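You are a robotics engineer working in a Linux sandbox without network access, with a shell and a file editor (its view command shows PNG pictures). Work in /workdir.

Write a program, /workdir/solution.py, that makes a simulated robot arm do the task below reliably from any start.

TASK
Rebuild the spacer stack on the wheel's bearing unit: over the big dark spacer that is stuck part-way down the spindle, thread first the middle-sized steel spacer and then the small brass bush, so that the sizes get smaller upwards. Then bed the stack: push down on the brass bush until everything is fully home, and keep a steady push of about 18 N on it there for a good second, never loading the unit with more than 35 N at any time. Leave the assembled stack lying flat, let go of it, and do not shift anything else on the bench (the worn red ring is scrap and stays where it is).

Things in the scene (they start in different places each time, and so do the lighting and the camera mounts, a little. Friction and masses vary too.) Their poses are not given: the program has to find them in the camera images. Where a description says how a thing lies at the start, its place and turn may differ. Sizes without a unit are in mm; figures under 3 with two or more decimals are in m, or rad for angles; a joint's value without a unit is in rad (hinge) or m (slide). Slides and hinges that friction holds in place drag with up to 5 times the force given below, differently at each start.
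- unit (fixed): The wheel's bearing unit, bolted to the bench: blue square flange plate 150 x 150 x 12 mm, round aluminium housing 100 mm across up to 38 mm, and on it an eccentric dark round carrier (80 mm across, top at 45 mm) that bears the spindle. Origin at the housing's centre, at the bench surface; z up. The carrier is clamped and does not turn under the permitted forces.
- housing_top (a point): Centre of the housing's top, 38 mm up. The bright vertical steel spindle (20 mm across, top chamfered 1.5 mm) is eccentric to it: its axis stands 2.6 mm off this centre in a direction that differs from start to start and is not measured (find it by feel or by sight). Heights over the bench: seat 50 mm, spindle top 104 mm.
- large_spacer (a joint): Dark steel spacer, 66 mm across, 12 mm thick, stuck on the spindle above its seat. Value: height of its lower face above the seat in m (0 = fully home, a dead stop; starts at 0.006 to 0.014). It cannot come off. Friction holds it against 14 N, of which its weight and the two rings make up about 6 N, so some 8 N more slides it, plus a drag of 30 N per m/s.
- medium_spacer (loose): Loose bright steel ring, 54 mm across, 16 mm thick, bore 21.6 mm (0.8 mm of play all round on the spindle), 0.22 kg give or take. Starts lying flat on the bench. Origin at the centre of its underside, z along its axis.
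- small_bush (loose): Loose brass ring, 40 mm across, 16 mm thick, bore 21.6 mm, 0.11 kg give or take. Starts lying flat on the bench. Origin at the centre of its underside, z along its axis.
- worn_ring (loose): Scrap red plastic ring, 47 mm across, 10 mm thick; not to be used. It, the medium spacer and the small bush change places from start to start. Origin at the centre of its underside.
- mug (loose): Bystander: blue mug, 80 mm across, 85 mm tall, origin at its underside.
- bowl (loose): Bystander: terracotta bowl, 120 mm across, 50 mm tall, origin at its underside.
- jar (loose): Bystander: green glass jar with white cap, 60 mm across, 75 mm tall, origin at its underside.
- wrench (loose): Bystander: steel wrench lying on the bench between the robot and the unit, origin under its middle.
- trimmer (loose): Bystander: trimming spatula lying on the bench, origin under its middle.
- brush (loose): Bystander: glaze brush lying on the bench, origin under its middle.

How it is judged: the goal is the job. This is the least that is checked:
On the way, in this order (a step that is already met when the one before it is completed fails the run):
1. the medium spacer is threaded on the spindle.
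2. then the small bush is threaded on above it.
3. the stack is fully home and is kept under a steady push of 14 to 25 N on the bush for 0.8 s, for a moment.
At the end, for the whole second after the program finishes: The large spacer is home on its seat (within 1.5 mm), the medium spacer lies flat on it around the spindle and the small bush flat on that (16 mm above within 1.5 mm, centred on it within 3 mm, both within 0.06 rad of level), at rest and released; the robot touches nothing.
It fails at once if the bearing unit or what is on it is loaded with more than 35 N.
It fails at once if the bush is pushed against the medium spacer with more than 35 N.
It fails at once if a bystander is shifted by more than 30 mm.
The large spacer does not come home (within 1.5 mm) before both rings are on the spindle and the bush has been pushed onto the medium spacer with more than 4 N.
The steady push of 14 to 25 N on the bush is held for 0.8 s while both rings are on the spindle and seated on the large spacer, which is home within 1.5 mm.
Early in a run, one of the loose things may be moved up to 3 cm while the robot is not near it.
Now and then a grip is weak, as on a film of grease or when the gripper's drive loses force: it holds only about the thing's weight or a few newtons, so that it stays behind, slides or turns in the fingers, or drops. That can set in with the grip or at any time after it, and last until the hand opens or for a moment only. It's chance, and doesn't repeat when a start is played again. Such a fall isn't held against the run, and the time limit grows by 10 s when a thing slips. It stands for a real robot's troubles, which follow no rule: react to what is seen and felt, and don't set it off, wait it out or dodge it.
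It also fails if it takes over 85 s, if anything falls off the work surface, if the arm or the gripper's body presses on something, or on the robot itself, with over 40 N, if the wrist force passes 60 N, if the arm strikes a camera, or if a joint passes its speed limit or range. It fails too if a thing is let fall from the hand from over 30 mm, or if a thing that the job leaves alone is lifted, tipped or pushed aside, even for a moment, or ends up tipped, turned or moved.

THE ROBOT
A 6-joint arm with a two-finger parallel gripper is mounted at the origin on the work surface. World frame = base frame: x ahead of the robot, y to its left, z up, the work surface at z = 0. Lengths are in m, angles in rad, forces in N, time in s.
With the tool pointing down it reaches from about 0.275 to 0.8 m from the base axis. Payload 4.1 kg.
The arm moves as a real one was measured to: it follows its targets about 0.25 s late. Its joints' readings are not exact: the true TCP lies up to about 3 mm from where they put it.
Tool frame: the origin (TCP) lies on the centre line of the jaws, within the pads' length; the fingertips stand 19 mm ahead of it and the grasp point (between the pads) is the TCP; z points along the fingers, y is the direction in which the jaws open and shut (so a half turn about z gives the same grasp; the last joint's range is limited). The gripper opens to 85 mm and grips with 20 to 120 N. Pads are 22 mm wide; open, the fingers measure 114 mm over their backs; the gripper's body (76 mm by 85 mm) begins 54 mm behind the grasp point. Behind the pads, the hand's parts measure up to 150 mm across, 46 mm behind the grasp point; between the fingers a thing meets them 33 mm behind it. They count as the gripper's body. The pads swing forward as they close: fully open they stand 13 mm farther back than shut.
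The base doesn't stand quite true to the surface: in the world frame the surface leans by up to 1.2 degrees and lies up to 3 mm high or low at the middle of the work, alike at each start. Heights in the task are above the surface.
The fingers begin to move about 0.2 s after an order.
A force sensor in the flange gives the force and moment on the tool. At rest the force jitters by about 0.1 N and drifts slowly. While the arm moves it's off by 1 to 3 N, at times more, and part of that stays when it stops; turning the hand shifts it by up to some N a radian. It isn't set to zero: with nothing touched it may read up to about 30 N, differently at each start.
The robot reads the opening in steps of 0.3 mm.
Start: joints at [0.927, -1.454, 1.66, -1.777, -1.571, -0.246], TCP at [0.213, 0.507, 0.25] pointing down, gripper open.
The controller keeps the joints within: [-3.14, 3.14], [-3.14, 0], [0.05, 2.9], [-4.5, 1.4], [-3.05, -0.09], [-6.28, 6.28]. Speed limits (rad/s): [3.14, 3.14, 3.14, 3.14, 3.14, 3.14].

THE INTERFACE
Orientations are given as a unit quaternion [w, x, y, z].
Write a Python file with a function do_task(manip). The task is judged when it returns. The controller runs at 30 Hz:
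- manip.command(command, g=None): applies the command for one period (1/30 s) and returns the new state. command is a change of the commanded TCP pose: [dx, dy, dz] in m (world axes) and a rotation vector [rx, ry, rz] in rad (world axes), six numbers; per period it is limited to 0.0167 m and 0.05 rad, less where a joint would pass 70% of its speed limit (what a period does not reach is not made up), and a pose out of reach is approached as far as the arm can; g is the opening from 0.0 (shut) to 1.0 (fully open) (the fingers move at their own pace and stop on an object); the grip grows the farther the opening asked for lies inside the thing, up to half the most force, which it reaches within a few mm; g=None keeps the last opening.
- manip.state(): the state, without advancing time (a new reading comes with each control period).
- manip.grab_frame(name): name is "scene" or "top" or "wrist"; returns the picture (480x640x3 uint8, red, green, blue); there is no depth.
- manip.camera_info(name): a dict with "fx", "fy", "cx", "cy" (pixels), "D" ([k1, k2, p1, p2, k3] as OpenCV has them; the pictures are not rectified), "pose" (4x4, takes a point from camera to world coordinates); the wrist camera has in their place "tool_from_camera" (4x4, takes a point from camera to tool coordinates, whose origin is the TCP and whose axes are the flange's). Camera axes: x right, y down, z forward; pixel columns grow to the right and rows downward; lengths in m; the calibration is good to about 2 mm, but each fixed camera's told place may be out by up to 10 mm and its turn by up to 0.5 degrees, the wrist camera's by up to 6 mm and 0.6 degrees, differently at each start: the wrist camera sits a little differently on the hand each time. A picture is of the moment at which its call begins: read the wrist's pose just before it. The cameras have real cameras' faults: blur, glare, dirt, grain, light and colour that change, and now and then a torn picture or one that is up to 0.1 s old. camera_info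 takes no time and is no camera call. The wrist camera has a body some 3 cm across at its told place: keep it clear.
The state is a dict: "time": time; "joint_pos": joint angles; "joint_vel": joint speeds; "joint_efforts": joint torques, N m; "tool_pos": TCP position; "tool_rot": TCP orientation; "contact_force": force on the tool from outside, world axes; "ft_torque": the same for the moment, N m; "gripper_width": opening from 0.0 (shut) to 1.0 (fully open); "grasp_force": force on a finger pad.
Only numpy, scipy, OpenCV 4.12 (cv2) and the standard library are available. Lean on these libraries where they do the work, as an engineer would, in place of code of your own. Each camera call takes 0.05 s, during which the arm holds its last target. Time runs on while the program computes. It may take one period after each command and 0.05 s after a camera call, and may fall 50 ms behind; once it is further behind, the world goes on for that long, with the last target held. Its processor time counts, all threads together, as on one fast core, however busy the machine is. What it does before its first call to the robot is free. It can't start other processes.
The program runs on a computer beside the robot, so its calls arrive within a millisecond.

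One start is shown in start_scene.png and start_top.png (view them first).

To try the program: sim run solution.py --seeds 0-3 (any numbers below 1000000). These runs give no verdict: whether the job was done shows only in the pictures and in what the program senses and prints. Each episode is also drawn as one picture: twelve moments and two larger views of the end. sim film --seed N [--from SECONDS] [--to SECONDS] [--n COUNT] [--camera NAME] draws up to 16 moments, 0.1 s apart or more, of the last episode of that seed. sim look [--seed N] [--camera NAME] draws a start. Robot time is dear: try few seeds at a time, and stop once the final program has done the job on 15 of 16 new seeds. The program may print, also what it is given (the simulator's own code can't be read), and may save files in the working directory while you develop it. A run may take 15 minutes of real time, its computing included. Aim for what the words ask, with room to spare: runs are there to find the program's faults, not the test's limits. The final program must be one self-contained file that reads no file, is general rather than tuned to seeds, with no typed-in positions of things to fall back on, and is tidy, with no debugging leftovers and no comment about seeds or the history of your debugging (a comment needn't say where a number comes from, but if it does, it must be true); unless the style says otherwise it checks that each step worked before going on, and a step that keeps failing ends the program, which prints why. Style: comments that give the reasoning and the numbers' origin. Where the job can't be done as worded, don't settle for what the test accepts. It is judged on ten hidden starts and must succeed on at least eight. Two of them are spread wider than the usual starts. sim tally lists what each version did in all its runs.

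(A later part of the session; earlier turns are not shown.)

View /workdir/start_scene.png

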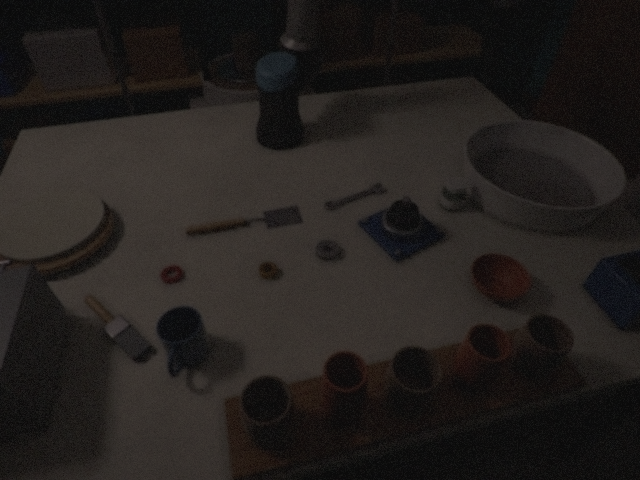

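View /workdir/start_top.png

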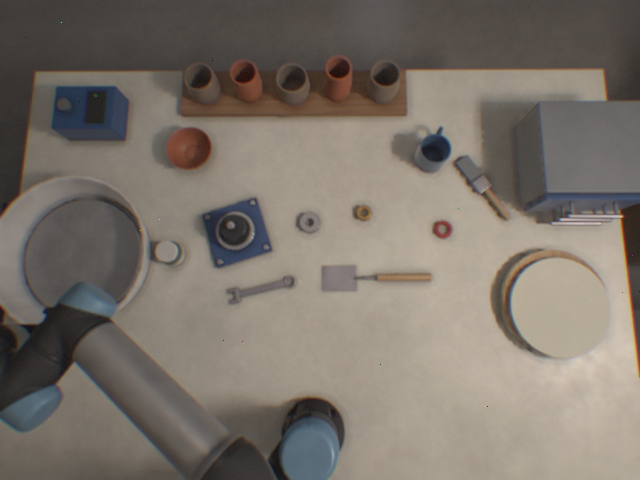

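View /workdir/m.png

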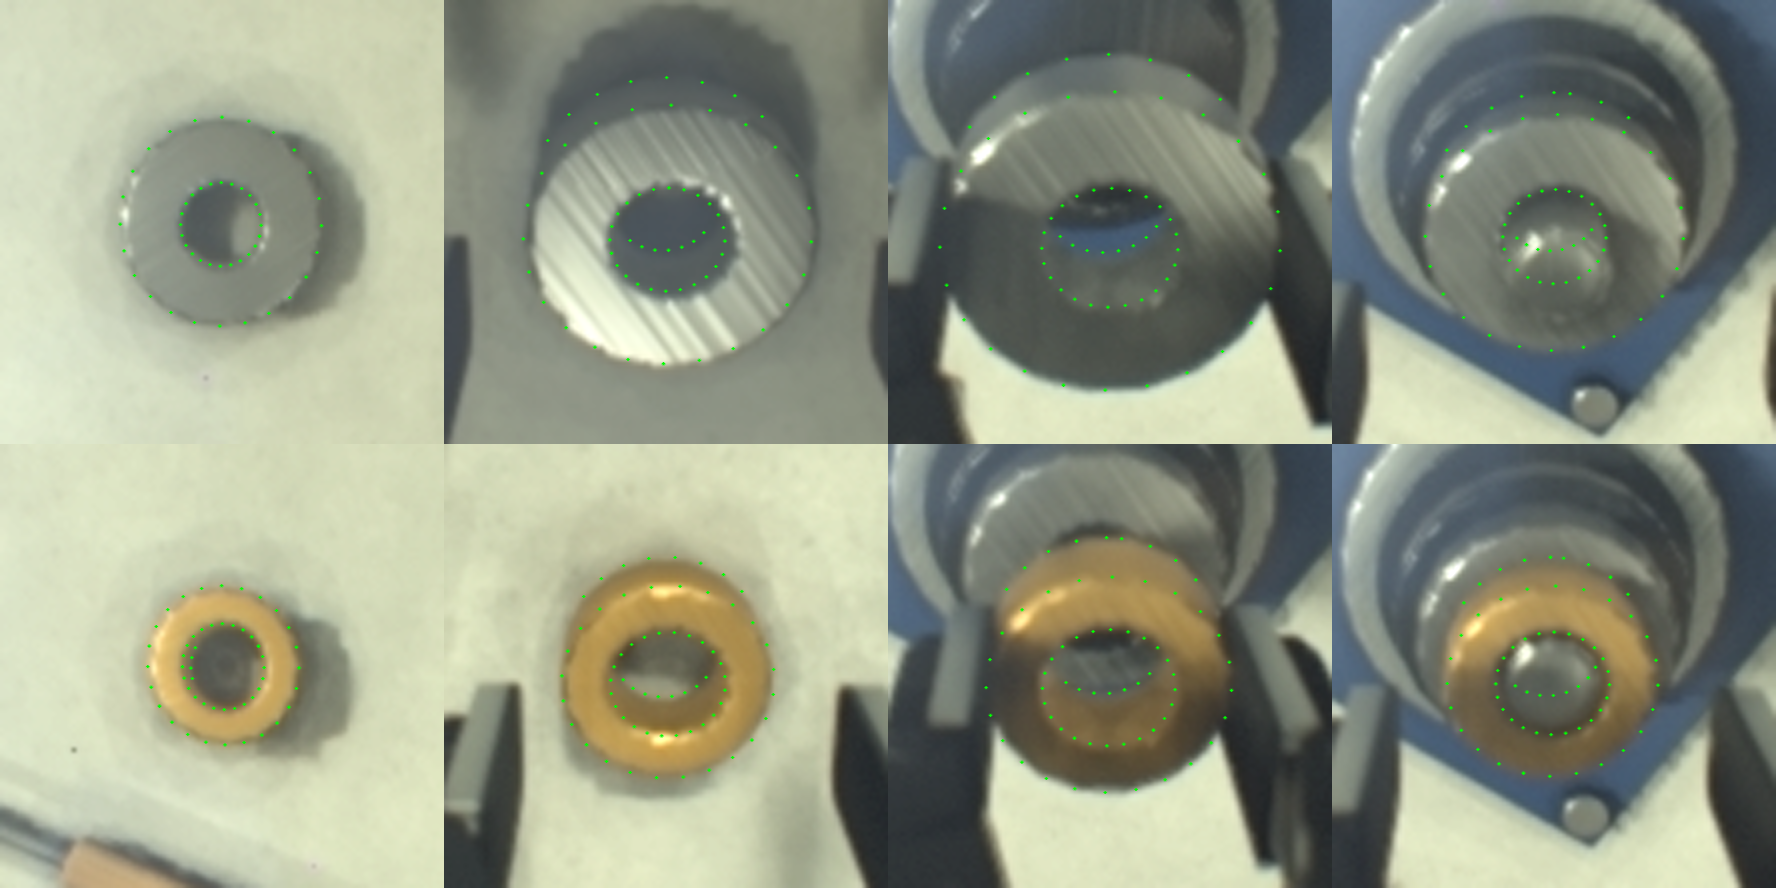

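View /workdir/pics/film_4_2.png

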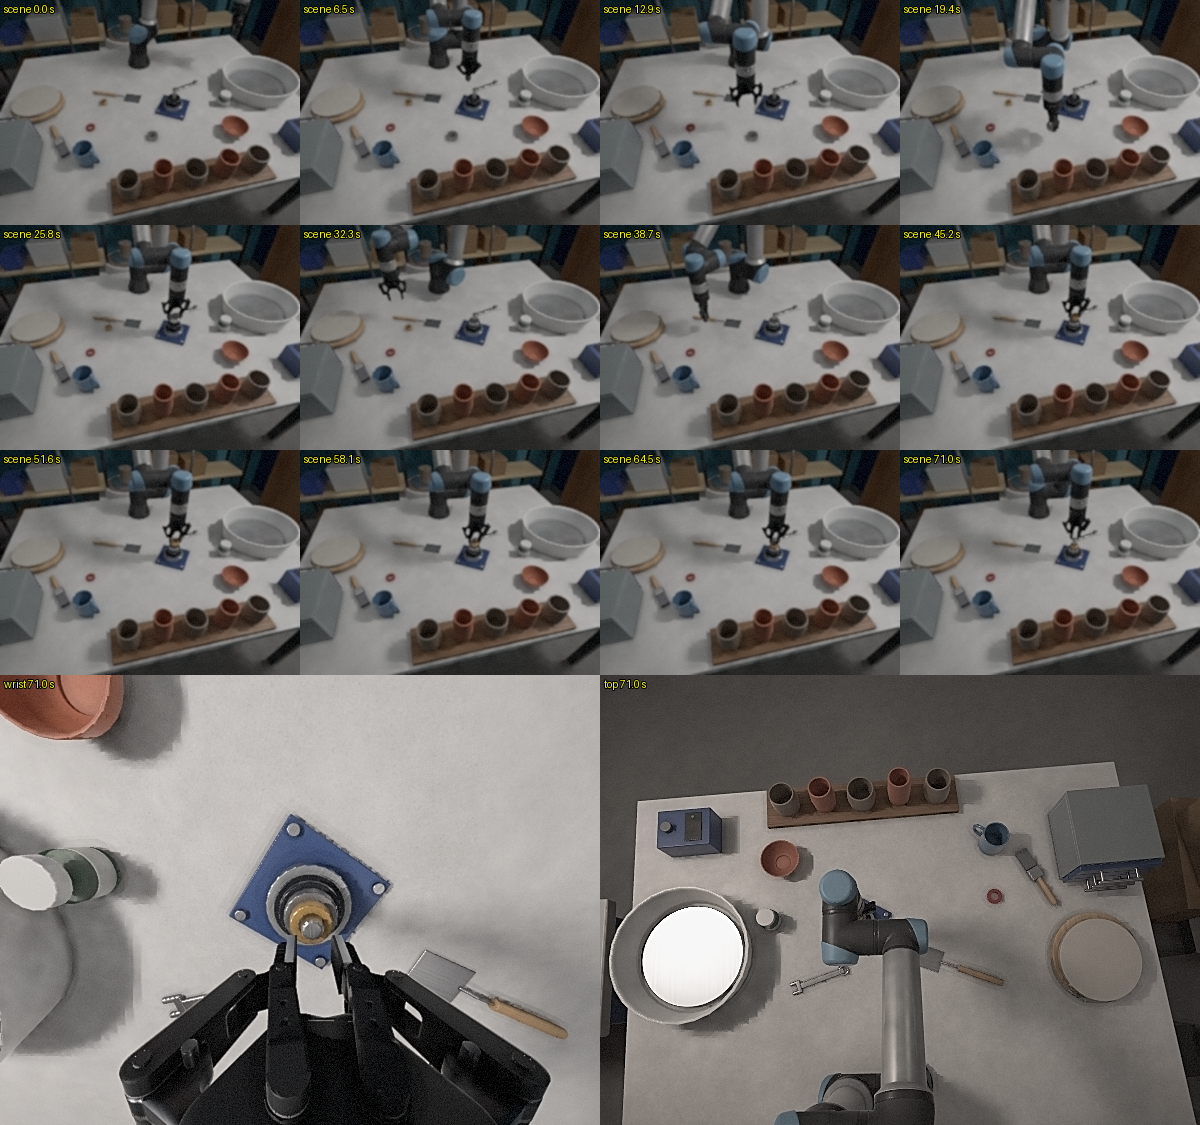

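```bash
cd /workdir; python3 - <<'E'
s=open('solution.py').read()
def rep(a,b):
    global s
    assert s.count(a)==1,a
    s=s.replace(a,b)
def between(a,b,new):
    global s
    i=s.index(a); j=s.index(b,i) if b else len(s)
    s=s[:i]+new+s[j:]
rep("HOUSING_R, HOUSING_Z =","BEVEL = 0.001                               # of the rings' rims, as judged from pictures\nHOUSING_R, HOUSING_Z =")
rep("TIP_GAP = 0.0025 ","TIP_GAP = 0.002  ")
rep('''        self.rot = Rotation.from_quat(self.state["tool_rot"], scalar_first=True)
''','''        self.rot = self.turn
''')
rep('''    @property
    def force(self):''','''    @property
    def turn(self):
        return Rotation.from_quat(self.state["tool_rot"], scalar_first=True)

    @property
    def force(self):''')
between("    def settle(self):","    def tare",'''    def settle(self):
        """Wait until the arm stands still."""
        for _ in range(45):
            if (np.linalg.norm(self.pos - self.target) < 0.0003
                    and np.abs(self.state["joint_vel"]).max() < 0.015):
                return
            self.step()

''')
between("    def move(self","    def rise",'''    def move(self, goal, rot=None, speed=0.4, opening=None, settle=True):
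        """Straight move with a cosine speed profile, bent where it would leave the arm's reach."""
        goal, rot = within_reach(goal), self.rot if rot is None else rot
        start, first = self.target, self.rot
        turn = (rot * first.inv()).as_rotvec()
        length = np.linalg.norm(goal - start)
        swing = np.arctan2(goal[1], goal[0]) - np.arctan2(start[1], start[0])
        # What the controller cuts off is not made up, so stay under its limits: 0.5 m/s, 1.5 rad/s,
        # and 2.2 rad/s for the last joint, which also has to undo the base's swing.
        seconds = np.pi / 2 * max(length / speed, np.linalg.norm(turn) / 1.3,
                                  abs(turn[2] - swing) / 1.7)
        seconds = max(seconds, np.sqrt(length / 0.35), 0.15)    # accelerations up to 1.7 m/s^2
        count = int(np.ceil(seconds / DT))
        for i in range(1, count + 1):
            share = (1 - np.cos(np.pi * i / count)) / 2
            self.step(within_reach(start + share * (goal - start)),
                      Rotation.from_rotvec(share * turn) * first, opening)
        if settle:
            self.settle()
            if np.linalg.norm(self.pos - goal) > 0.002 or (rot * self.turn.inv()).magnitude() > 0.01:
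                # The controller did cut something off: take up from where the arm is.
                self.target, self.rot = self.pos.copy(), self.turn
                self.move(goal, rot, speed / 2, settle=False)
                self.settle()

''')
rep('''def tip_reach(''','''def within_reach(point):
    """The task gives a reach of about 0.275 to 0.8 m from the base axis."""
    radius = np.hypot(point[0], point[1])
    return at_height(point * np.clip(radius, 0.29, 0.795) / radius, point[2])


def tip_reach(''')
between("def ring_axis","def unit_outline",'''def ring_outline(ring, jaws=None):
    """The rims of a ring that the camera can see; jaws is the pads' direction if it is held.

    A ring's pose is its underside's centre and its tilts about world x and y.
    """
    local = np.concatenate([radius * RADIAL + z * UP for z in (THICK - BEVEL, BEVEL)
                            for radius in (ring.radius, BORE)])
    tangents = np.tile(TANGENT, (4, 1))
    # The pads give by 1.5 mm each and hide the ring's flanks.
    free = True if jaws is None else np.abs(local @ jaws) < ring.radius - 0.003

    def outline(pose, view):
        turn = Rotation.from_rotvec([pose[3], pose[4], 0.0]).as_matrix()
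        eye = (view.eye - pose[:3]) @ turn
        outer_wall = RADIAL @ eye > ring.radius + 0.1 * eye[2]
        at_top = BORE * RADIAL + (eye - BORE * RADIAL) * (THICK - 2 * BEVEL) / eye[2]
        through_bore = np.linalg.norm(at_top[:, :2], axis=1) < BORE - 0.001
        seen = np.r_[np.ones(2 * len(RADIAL), bool), outer_wall, through_bore] & free
        return local @ turn.T + pose[:3], tangents @ turn.T, seen

    return outline


def fit_ring(views, ring, start, height=0.005, tilt=0.01, jaws=None):
    """A ring's pose and the fit's quality; height and tilt say how unsure start is in these."""
    return fit_outline(views, ring_outline(ring, jaws), start, [0.005, 0.005, height, tilt, tilt],
                       (4, 2.5, 1.5, 1.5))


def best_fit(fits):
    return max(fits, key=lambda fit: fit[1])


''')
rep("def grasp_yaw(view, ring, top):","def grasp_yaw(view, ring, top, spindle):")
rep('''    # The only tall things that stand among the rings are blue: the mug and the unit.
    tall = coloured * (red_green + green_blue < -0.1)
''','''    # The tall things among the rings are the blue mug and the unit, whose blue flange is low.
    from_spindle = plan.distance_to(spindle)
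    tall = coloured * (red_green + green_blue < -0.1) * (from_spindle > 0.115)
    tall[from_spindle < HOUSING_R] = 1
''')
rep("2 * abs(yaw)","6 * abs(yaw)")
rep("self.mount[:3, 3]), z), yaw,\n                      opening=opening)","self.mount[:3, 3]), z),\n                      hand_down(yaw), opening=opening)")
rep('''            self.hints[ring] = spot_ring(view, ring, centre, half, 0.002, unit, 3)
''','''            tops = spot_ring(view, ring, centre, half, 0.002, unit, 3)
            self.hints[ring] = [top - THICK * UP for top in tops]
''')
between("    def find_near","def do_task",'''    def find_near(self, ring, place):
        """Look for the ring round about a place. Returns its pose and the view, or None."""
        self.arm.rise()
        view = self.look_down_on(place, TRAVEL_Z, opening=2 * (ring.radius + JAW_GAP))
        centre = place + THICK * UP
        for top in spot_ring(view, ring, centre, 0.14, 0.001, self.spindle, 2):
            if np.linalg.norm(top - centre) > 0.04:
                view = self.look_down_on(top, TRAVEL_Z)
            start = np.r_[top - THICK * UP, 0, 0]
            fits = [fit_ring([view], ring, start)]
            if ring in self.dropped:    # it may lie on the 12 mm flange or lean on something
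                fits += [fit_ring([view], ring, start + [0, 0, 0.007, *tilt], tilt=0.1)
                         for tilt in ((0, 0), (0.25, 0), (-0.25, 0), (0, 0.25), (0, -0.25))]
            pose, quality = best_fit(fits)
            if quality > SEEN:
                return pose, view
        return None

    def locate(self, ring):
        """Try the places known for the ring, then ask the top camera anew."""
        for afresh in (False, True):
            if afresh:      # folded in and swung aside, the arm hides none of the search area
                self.arm.rise()
                self.arm.move(np.array([0.1, 0.35, 0.25]), hand_down(0))
                self.overview([ring])
            for place in self.hints[ring]:
                found = self.find_near(ring, place)
                if found:
                    return found
        raise Failure(f"the {ring.name} is nowhere to be seen")

    def pick(self, ring, pose, above):
        """Grip the ring seen in the view above; returns the TCP's height over its underside."""
        arm = self.arm
        yaw = grasp_yaw(above, ring, pose[:3] + THICK * UP, self.spindle)
        opening = 2 * (ring.radius + JAW_GAP)
        # The pads swing forward as they close, so the height is set for the closed grip.
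        height = TIP_GAP + tip_reach(2 * ring.radius - 0.003)
        close = pose[:3] + (tip_reach(opening) + THICK + 0.010) * UP
        arm.move(at_height(close, max(close[2], TRAVEL_Z - 0.02)), hand_down(yaw), opening=opening,
                 settle=False)
        arm.move(close)
        # A second, slanting view: it shows that the ring is still there, and how high it lies.
        view = self.look()
        pose, _ = fit_ring([above, view], ring, pose, tilt=0.1 if ring in self.dropped else 0.01)
        _, quality = fit_ring([view], ring, pose)
        report(arm, f"{ring.name} at {in_mm(pose[:3])}, fit {quality:.2f}, "
                    f"hand turned {np.degrees(yaw):.0f} deg")
        if quality < SEEN:
            raise Retry("the close view does not agree with the first")

        # Sight gives the height to some 2 mm only, so the open fingertips feel for the bench.
        arm.move(at_height(pose, arm.target[2]), settle=False)
        arm.tare()
        level = pose[2] + tip_reach(opening)
        touched = arm.feel_down(level - 0.005, 0.04, slow=(level + 0.004, 0.007))
        if touched is not None and touched > level + 0.009:
            raise Retry("the fingers met something on the way down")
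        underside = pose[2] if touched is None else touched - tip_reach(opening)
        report(arm, f"bench felt {1e3 * (underside - pose[2]):.1f}")
        arm.move(at_height(arm.target, underside + height), settle=False)
        arm.wait(0.15)
        arm.wait(0.55, opening=2 * ring.radius - 0.010)
        if abs(arm.opening - 2 * ring.radius + 0.002) > 0.005:
            raise Retry(f"the grip measures {1e3 * arm.opening:.0f} mm")
        arm.held = ring
        return height

    def measure_in_hand(self, ring, height):
        """Where the held ring is relative to the TCP, and its tilt about the jaws' axis."""
        view = self.look()
        jaws = view.tool[:3, 1]
        start = np.r_[view.tool[:3, 3] - height * UP, 0, 0]
        # The height felt at the pick is better than the seen one, unless the ring has moved
        # in the pads, which shows as a clearly better fit somewhere else.
        pose, quality = fit_ring([view], ring, start, height=0.0002, jaws=jaws)
        moved = best_fit([fit_ring([view], ring, start + [0, 0, slide, 0, tilt], tilt=0.05, jaws=jaws)
                          for slide in (0, -0.006) for tilt in (0, 0.3, -0.3)])
        report(self.arm, f"in the hand: {np.round(1e3 * (pose - start), 1)}, fit {quality:.2f}; "
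               f"free {np.round(1e3 * (moved[0] - start), 1)}, fit {moved[1]:.2f}")
        if moved[1] > quality + 0.08:
            pose, quality = moved
        if quality < SEEN:
            raise Retry("it does not sit properly in the hand")
        return pose[:3] - view.tool[:3, 3], pose[4]

    def enter(self, tip):
        """Ease the ring over the spindle; at the TCP place tip its underside meets the top."""
        arm = self.arm
        arm.move(tip + 0.002 * UP)
        arm.tare()
        heights = []        # of the TCP, while in contact
        while arm.pos[2] > tip[2] - 0.004:
            force, target = arm.force, arm.target.copy()
            if force[2] > TOUCH:
                # The servo is a spring of 16 N/mm, so a target 0.35 mm ahead presses with 6 N.
                target[2] = arm.pos[2] - 0.00035
                heights.append(arm.pos[2])
            else:
                target[2] -= 0.005 * DT
            # On the chamfer the side force points to the spindle's axis, and the ring sinks.
            target[:2] += 3 * YIELD * DT * side_force(force)
            arm.step(target)
            if len(heights) > 90 or len(heights) > 20 and heights[-16] - heights[-1] < 0.0001:
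                return False
        return True

    def thread(self, ring, height, rest):
        """Carry the held ring to the spindle and set it down; rest is its height when home."""
        arm = self.arm
        over = self.spindle + (height + 0.016) * UP
        arm.rise(over[2])
        arm.move(over, hand_down(0))
        grip, tilt = self.measure_in_hand(ring, height)
        if abs(tilt) > 0.06:    # the play allows 0.1 rad; a tilt near that is levelled by the hand
            level = Rotation.from_euler("y", -tilt)
            grip = level.apply(grip)
            arm.move(self.spindle + 0.014 * UP - grip, level * arm.rot)
        tip = self.spindle - grip
        # Play and chamfer catch 2.3 mm of error. Should that not do, feel round the first try,
        # first along x, in which the slanting view of the held ring is least sure.
        for offset in [np.zeros(3), *(0.003 * heading(k * np.pi / 3) for k in (3, 0, 2, 5, 1, 4))]:
            if self.enter(tip + offset):
                break
            report(arm, "the ring stands on the spindle's tip; trying beside")
            tip[2] = arm.pos[2]
            arm.move(arm.pos + 0.002 * UP, settle=False)
        else:
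            raise Retry("the bore does not find the spindle")
        self.dev(tip)
        # A slow landing, so that the large spacer is not driven home before its time.
        home = self.bench + rest - grip[2]
        landed = arm.feel_down(home, 0.02, slow=(home + STUCK_MAX + 0.002, 0.005), compliant=True)
        report(arm, f"{ring.name} set down {1e3 * ((landed or home) - home):.1f} mm above home")
        self.release(ring)

    def dev(self, tip):
        pass

    def release(self, ring):
        self.arm.held = None
        self.arm.wait(0.45, opening=2 * (ring.radius + JAW_GAP))

    def put_back(self, ring, place):
        """Lay a badly held ring down where it was picked up, the one place known to be free."""
        arm = self.arm
        arm.rise()
        arm.move(at_height(place.pos, TRAVEL_Z), place.rot, settle=False)
        arm.move(place.pos + 0.03 * UP)
        arm.tare()
        arm.feel_down(place.pos[2] - TIP_GAP, 0.012)

    def inspect(self, ring, rest):
        """Look down on the spindle. Returns the view, and the ring's pose if it is on the stack."""
        self.arm.rise()
        view = self.look_down_on(self.spindle, TRAVEL_Z)
        levels = (self.bench + rest + 0.010, self.spindle[2])       # threaded, or perched on the tip
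        fits = [fit_ring([view], ring, np.r_[top - THICK * UP, 0, 0], tilt=0.03) for z in levels
                for top in spot_ring(view, ring, at_height(self.spindle, z + THICK), 0.13, 0.001,
                                     None, 1, reach=0.012)]
        report(self.arm, f"inspect {[(np.round(1e3*(p[:3]-self.spindle),1),round(q,2)) for p,q in fits]}")
        fits = [fit for fit in fits if fit[1] > SEEN]
        return view, best_fit(fits)[0] if fits else None

    def fit_on(self, ring, rest):
        """Bring the ring onto the stack, where its underside is rest above the bench when home."""
        arm, perched = self.arm, None
        for _ in range(5):
            pose, view = perched or self.locate(ring)
            self.hints[ring] = [at_height(pose, self.bench)]
            perched = origin = None
            try:
                height = self.pick(ring, pose, view)
                origin = Place(arm.target, arm.rot)
                self.thread(ring, height, rest)
            except Retry as reason:
                report(arm, f"{ring.name}: {reason}")
                if arm.held:
                    with suppress(Retry):
                        self.put_back(ring, origin)
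                arm.back_off()
                self.release(ring)
            if origin:
                self.dropped.add(ring)
                self.hints[ring] = [at_height(arm.pos, self.bench)]
            if np.linalg.norm((arm.pos - self.spindle)[:2]) < 0.04:
                view, pose = self.inspect(ring, rest)
                if pose is not None and pose[2] < self.spindle[2] - 0.006:
                    report(arm, f"{ring.name} is on the spindle")
                    return
                if pose is not None:
                    perched = pose, view
        raise Failure(f"the {ring.name} would not go on in five tries")

    def push(self, force, home, seconds):
        """Push until the force has been steady and the stack at rest for so long."""
        arm = self.arm
        still = []      # TCP heights since the force came within 2 N of the wanted one
        for _ in range(round(20 / DT)):
            # While home is far, a hard stop is not to be feared and the gain may be higher.
            gain = YIELD * (2.5 if arm.pos[2] > home + 0.003 else 1)
            rate = min(gain * (force - arm.force[2]), 0.006)
            arm.step(arm.target + DT * np.r_[YIELD * side_force(arm.force), -rate])
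            if arm.pos[2] < home - 0.004:
                raise Failure("the fingertips find no bush to push on")
            still = still + [arm.pos[2]] if abs(arm.force[2] - force) < 2 else []
            count = round(seconds / DT)
            if len(still) >= count and still[-count] - still[-1] < 0.0002:
                return
        raise Failure("the push does not steady")

    def press(self):
        """Bed the stack, with a fingertip on the bush on either side of the spindle."""
        arm = self.arm
        opening = 0.025     # 2.5 mm clear of the spindle, and 7.5 mm of each tip on the bush
        home = self.bench + LARGE_TOP + 2 * THICK + tip_reach(opening)
        arm.move(at_height(self.spindle, TRAVEL_Z - 0.008), hand_down(0), opening=opening,
                 settle=False)
        arm.move(at_height(self.spindle, home + STUCK_MAX + 0.002))
        arm.tare()
        self.push(PUSH, home, 1.5)
        if arm.pos[2] > home + 0.001:   # a stiff spacer: push harder, yet well short of 35 N
            self.push(28.0, home, 0.5)
            self.push(PUSH, home, 1.5)
        force, gap = arm.force[2], arm.pos[2] - home
        arm.rise(speed=0.1)
        arm.settle()
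        if gap > 0.0015:
            raise Failure(f"the stack sticks {1e3 * gap:.1f} mm above home")
        report(arm, f"done: held {force:.1f} N with the stack {1e3 * gap:.1f} mm from home")

    def run(self):
        self.survey(self.overview([SPACER, BUSH]))
        self.fit_on(SPACER, LARGE_TOP)
        self.fit_on(BUSH, LARGE_TOP + THICK)
        self.press()


''')
rep('''best first

    @property''','''best first
        self.dropped = set()        # rings that may no longer lie flat on the bench

    @property''')
rep("def spot_ring(view, ring, centre, half, cell, spindle, count):","def spot_ring(view, ring, centre, half, cell, spindle, count, reach=np.inf):")
rep("    return plan.peaks(score, 0.25, count)","    return plan.peaks(score * (plan.distance_to(centre) < reach), 0.25, count)")
rep("PUSH = 18.0\n","PUSH = 18.0\nSEEN = 0.3\n")
rep("import namedtuple\n","import namedtuple\nfrom contextlib import suppress\n")
rep("class Failure(","Place = namedtuple(\"Place\", \"pos rot\")\n\n\nclass Failure(")
rep("def report(",'''def in_mm(point):
    return "(" + ", ".join(f"{1e3 * value:.1f}" for value in point) + ") mm"


def report(''')
rep("{np.round(1e3 * self.spindle, 1)} mm","{in_mm(self.spindle)}")
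open('solution.py','w').write(s)
E
cat > hook_probe.py <<'E'
def _dev(self,tip):
    arm=self.arm; arm.feel_down(arm.pos[2]-.002,.005,compliant=True); arm.settle(); c=arm.target.copy(); e=[]
    for ax in (0,1):
        w=[]
        for sg in (1,-1):
            for _ in range(90):
                t=arm.target.copy(); t[ax]+=sg*.003*DT; arm.step(t)
                if -sg*arm.force[ax]>2.5: break
            w.append(arm.pos[ax]); arm.step(arm.pos)
        c[ax]=np.mean(w); arm.move(c,settle=False); e+=[c[ax]-tip[ax],w[0]-w[1]]
    print('   TRUE-aim x,playx,y,playy',np.round(1e3*np.array(e),2),'TCP-spindle',np.round(1e3*(c-self.spindle)[:2],2))
Job.dev=_dev
E
cat solution.py harness.py hook_probe.py > dev.py; sim run dev.py --seeds 4,6,9,11 2>&1 || true
```

```text
seed 4: ran (70.26 s, 1.21 s of it while the program computed)
  peaks (forces smoothed over 0.04 s; joint_speed as a share of its limit): {'wrist_N': 17.69, 'joint_speed': 0.41}
  printed:
    [ 10.5 s] spindle top at (564.4, 46.5, 104.6) mm, fit 0.75
    [ 14.3 s] medium spacer at (660.1, -174.2, -0.3) mm, fit 0.46, hand turned 0 deg
    [ 16.6 s] bench felt -0.4
    [ 17.8 s] medium spacer: it slipped out of the fingers
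    [ 22.2 s] medium spacer at (660.1, -175.3, -0.7) mm, fit 0.47, hand turned 0 deg
    [ 24.4 s] bench felt -0.1
    [ 27.6 s] in the hand: [-0.2  0.1  0.   0.   1.7], fit 0.48; free [ 0.7  0.   1.8  2.7 -5.6], fit 0.49
       TRUE-aim x,playx,y,playy [-1.5   1.99  0.11  2.07] TCP-spindle [-1.31  0.03]
    [ 36.6 s] medium spacer set down 9.7 mm above home
    [ 38.7 s] inspect [(array([ -0.4,   0.1, -32.4]), 0.73), (array([-1.4,  0.2,  2.8]), 0.62)]
    [ 38.7 s] medium spacer is on the spindle
    [ 43.1 s] small bush at (604.0, -389.8, -1.4) mm, fit 0.52, hand turned 20 deg
    [ 45.6 s] bench felt -1.6
    [ 49.6 s] in the hand: [-0.7 -0.2  0.  -0.7 -0.5], fit 0.56; free [  0.2  -0.2   1.6   4.9 -19. ], fit 0.55
       TRUE-aim x,playx,y,playy [-1.75  2.05 -0.23  2.13] TCP-spindle [-1.05  0.01]
    [ 58.3 s] small bush set down 9.6 mm above home
    [ 60.3 s] inspect [(array([ -0.6,   0.7, -19.5]), 0.58), (array([-2.5,  0. , -1.1]), 0.38)]
    [ 60.3 s] small bush is on the spindle
    [ 69.0 s] done: held 17.8 N with the stack -0.2 mm from home
    /workdir/d/r_2208242.pkl mount [-0.9 -1.6 -6.2]
seed 6: ran (61.93 s, 1.05 s of it while the program computed)
  peaks (forces smoothed over 0.04 s; joint_speed as a share of its limit): {'wrist_N': 17.66, 'joint_speed': 0.41}
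  printed:
    [ 12.2 s] spindle top at (635.3, -3.6, 104.3) mm, fit 0.77
    [ 16.4 s] medium spacer at (602.7, -329.1, -3.2) mm, fit 0.46, hand turned -10 deg
    [ 18.5 s] bench felt 1.1
    [ 22.1 s] in the hand: [ 0.4 -0.2  0.   0.1  2.6], fit 0.54; free [ 0.8 -0.1  0.8  5.1 -1.4], fit 0.54
       TRUE-aim x,playx,y,playy [-1.24  2.08 -0.05  2.12] TCP-spindle [-1.66  0.19]
    [ 30.6 s] medium spacer set down 12.0 mm above home
    [ 32.7 s] inspect [(array([ -0.6,   0. , -31.2]), 0.69), (array([ 1.6, -0.1,  0.2]), 0.6)]
    [ 32.7 s] medium spacer is on the spindle
    [ 36.2 s] small bush at (645.8, -169.4, -0.1) mm, fit 0.54, hand turned -10 deg
    [ 38.5 s] bench felt -0.6
    [ 41.4 s] in the hand: [-0.7 -0.2  0.   1.  -3. ], fit 0.59; free [  0.3  -0.    1.4   8.2 -18. ], fit 0.60
       TRUE-aim x,playx,y,playy [-1.55  2.02 -0.04  2.19] TCP-spindle [-0.9   0.16]
    [ 49.6 s] small bush set down 11.7 mm above home
    [ 51.6 s] inspect [(array([ -0.4,   0.8, -19.4]), 0.49), (array([-1.1, -1.9,  0.5]), 0.4)]
    [ 51.6 s] small bush is on the spindle
    [ 60.6 s] done: held 17.7 N with the stack -0.3 mm from home
    /workdir/d/r_2208035.pkl mount [-0.3 -3.3  3.2]
seed 9: ran (64.87 s, 1.02 s of it while the program computed)
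  peaks (forces smoothed over 0.04 s; joint_speed as a share of its limit): {'wrist_N': 17.54, 'joint_speed': 0.52}
  printed:
    [ 11.6 s] spindle top at (648.5, 51.2, 104.8) mm, fit 0.75
    [ 17.4 s] medium spacer at (593.3, -367.7, -1.5) mm, fit 0.42, hand turned 80 deg
    [ 19.8 s] bench felt -1.3
    [ 23.9 s] in the hand: [-1.2 -0.   0.1 -0.5  1.2], fit 0.55; free [ -0.1   0.2   1.7  -6.4 -17.6], fit 0.59
       TRUE-aim x,playx,y,playy [-1.79  2.06  0.02  2.14] TCP-spindle [-0.63  0.05]
    [ 32.5 s] medium spacer set down 14.3 mm above home
    [ 34.5 s] inspect [(array([ -0.2,   0.2, -30.3]), 0.64), (array([-2. ,  0.1, -2.2]), 0.36)]
    [ 34.5 s] medium spacer is on the spindle
    [ 38.8 s] small bush at (673.4, -124.1, 1.4) mm, fit 0.38, hand turned -60 deg
    [ 41.2 s] bench felt -1.8
    [ 44.7 s] in the hand: [-1.5 -0.   0.  -0.7  1. ], fit 0.54; free [-0.4  0.1  1.8 -5.3 -9.8], fit 0.56
       TRUE-aim x,playx,y,playy [-1.78  2.04 -0.05  2.12] TCP-spindle [-0.27 -0.04]
    [ 52.6 s] small bush set down 13.9 mm above home
    [ 54.6 s] inspect [(array([ -0.9,   0.1, -13.9]), 0.41), (array([-1.8, -1. , -3.7]), 0.38)]
    [ 54.6 s] small bush is on the spindle
    [ 63.6 s] done: held 17.5 N with the stack -0.3 mm from home
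    /workdir/d/r_2208074.pkl mount [ 0.2 -4.2  0.4]
seed 11: stopped at 85.00 s: out of time (85.0 s, 1.07 s of it while the program computed)
  peaks (forces smoothed over 0.04 s; joint_speed as a share of its limit): {'wrist_N': 26.53, 'joint_speed': 0.51}
  printed:
    [ 10.8 s] spindle top at (615.3, 110.1, 105.2) mm, fit 0.39
    [ 15.3 s] medium spacer at (440.9, -72.0, -3.0) mm, fit 0.47, hand turned 40 deg
    [ 17.1 s] bench felt 2.7
    [ 20.5 s] in the hand: [ 1.2 -1.  -0.   0.1 -4.3], fit 0.38; free [  1.3  -0.8   0.   18.2 -17.9], fit 0.40
    [ 22.8 s] the ring stands on the spindle's tip; trying beside
    [ 25.0 s] the ring stands on the spindle's tip; trying beside
    [ 27.4 s] the ring stands on the spindle's tip; trying beside
    [ 29.6 s] the ring stands on the spindle's tip; trying beside
    [ 32.0 s] the ring stands on the spindle's tip; trying beside
    [ 34.3 s] the ring stands on the spindle's tip; trying beside
    [ 36.6 s] the ring stands on the spindle's tip; trying beside
    [ 36.7 s] medium spacer: the bore does not find the spindle
    [ 47.1 s] medium spacer at (443.7, -72.0, 1.8) mm, fit 0.46, hand turned 0 deg
    [ 49.5 s] bench felt -1.9
    [ 52.9 s] in the hand: [-1.1 -1.3  0.  -1.1  2.5], fit 0.40; free [ 0.  -1.3  1.9 -4.6 -6.6], fit 0.45
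    [ 55.2 s] the ring stands on the spindle's tip; trying beside
    [ 57.4 s] the ring stands on the spindle's tip; trying beside
    [ 59.7 s] the ring stands on the spindle's tip; trying beside
    [ 62.0 s] the ring stands on the spindle's tip; trying beside
    [ 64.3 s] the ring stands on the spindle's tip; trying beside
    [ 66.6 s] the ring stands on the spindle's tip; trying beside
    [ 68.9 s] the ring stands on the spindle's tip; trying beside
    [ 69.0 s] medium spacer: the bore does not find the spindle
    [ 79.1 s] medium spacer at (444.1, -76.6, 3.1) mm, fit 0.44, hand turned 0 deg
    [ 81.8 s] bench felt -3.3
seed 4 drawn, picture: /workdir/pics/film_8_4.png
seed 6 drawn, picture: /workdir/pics/film_8_6.png
seed 9 drawn, picture: /workdir/pics/film_8_9.png
seed 11 drawn, picture: /workdir/pics/film_8_11.png
4 run
```

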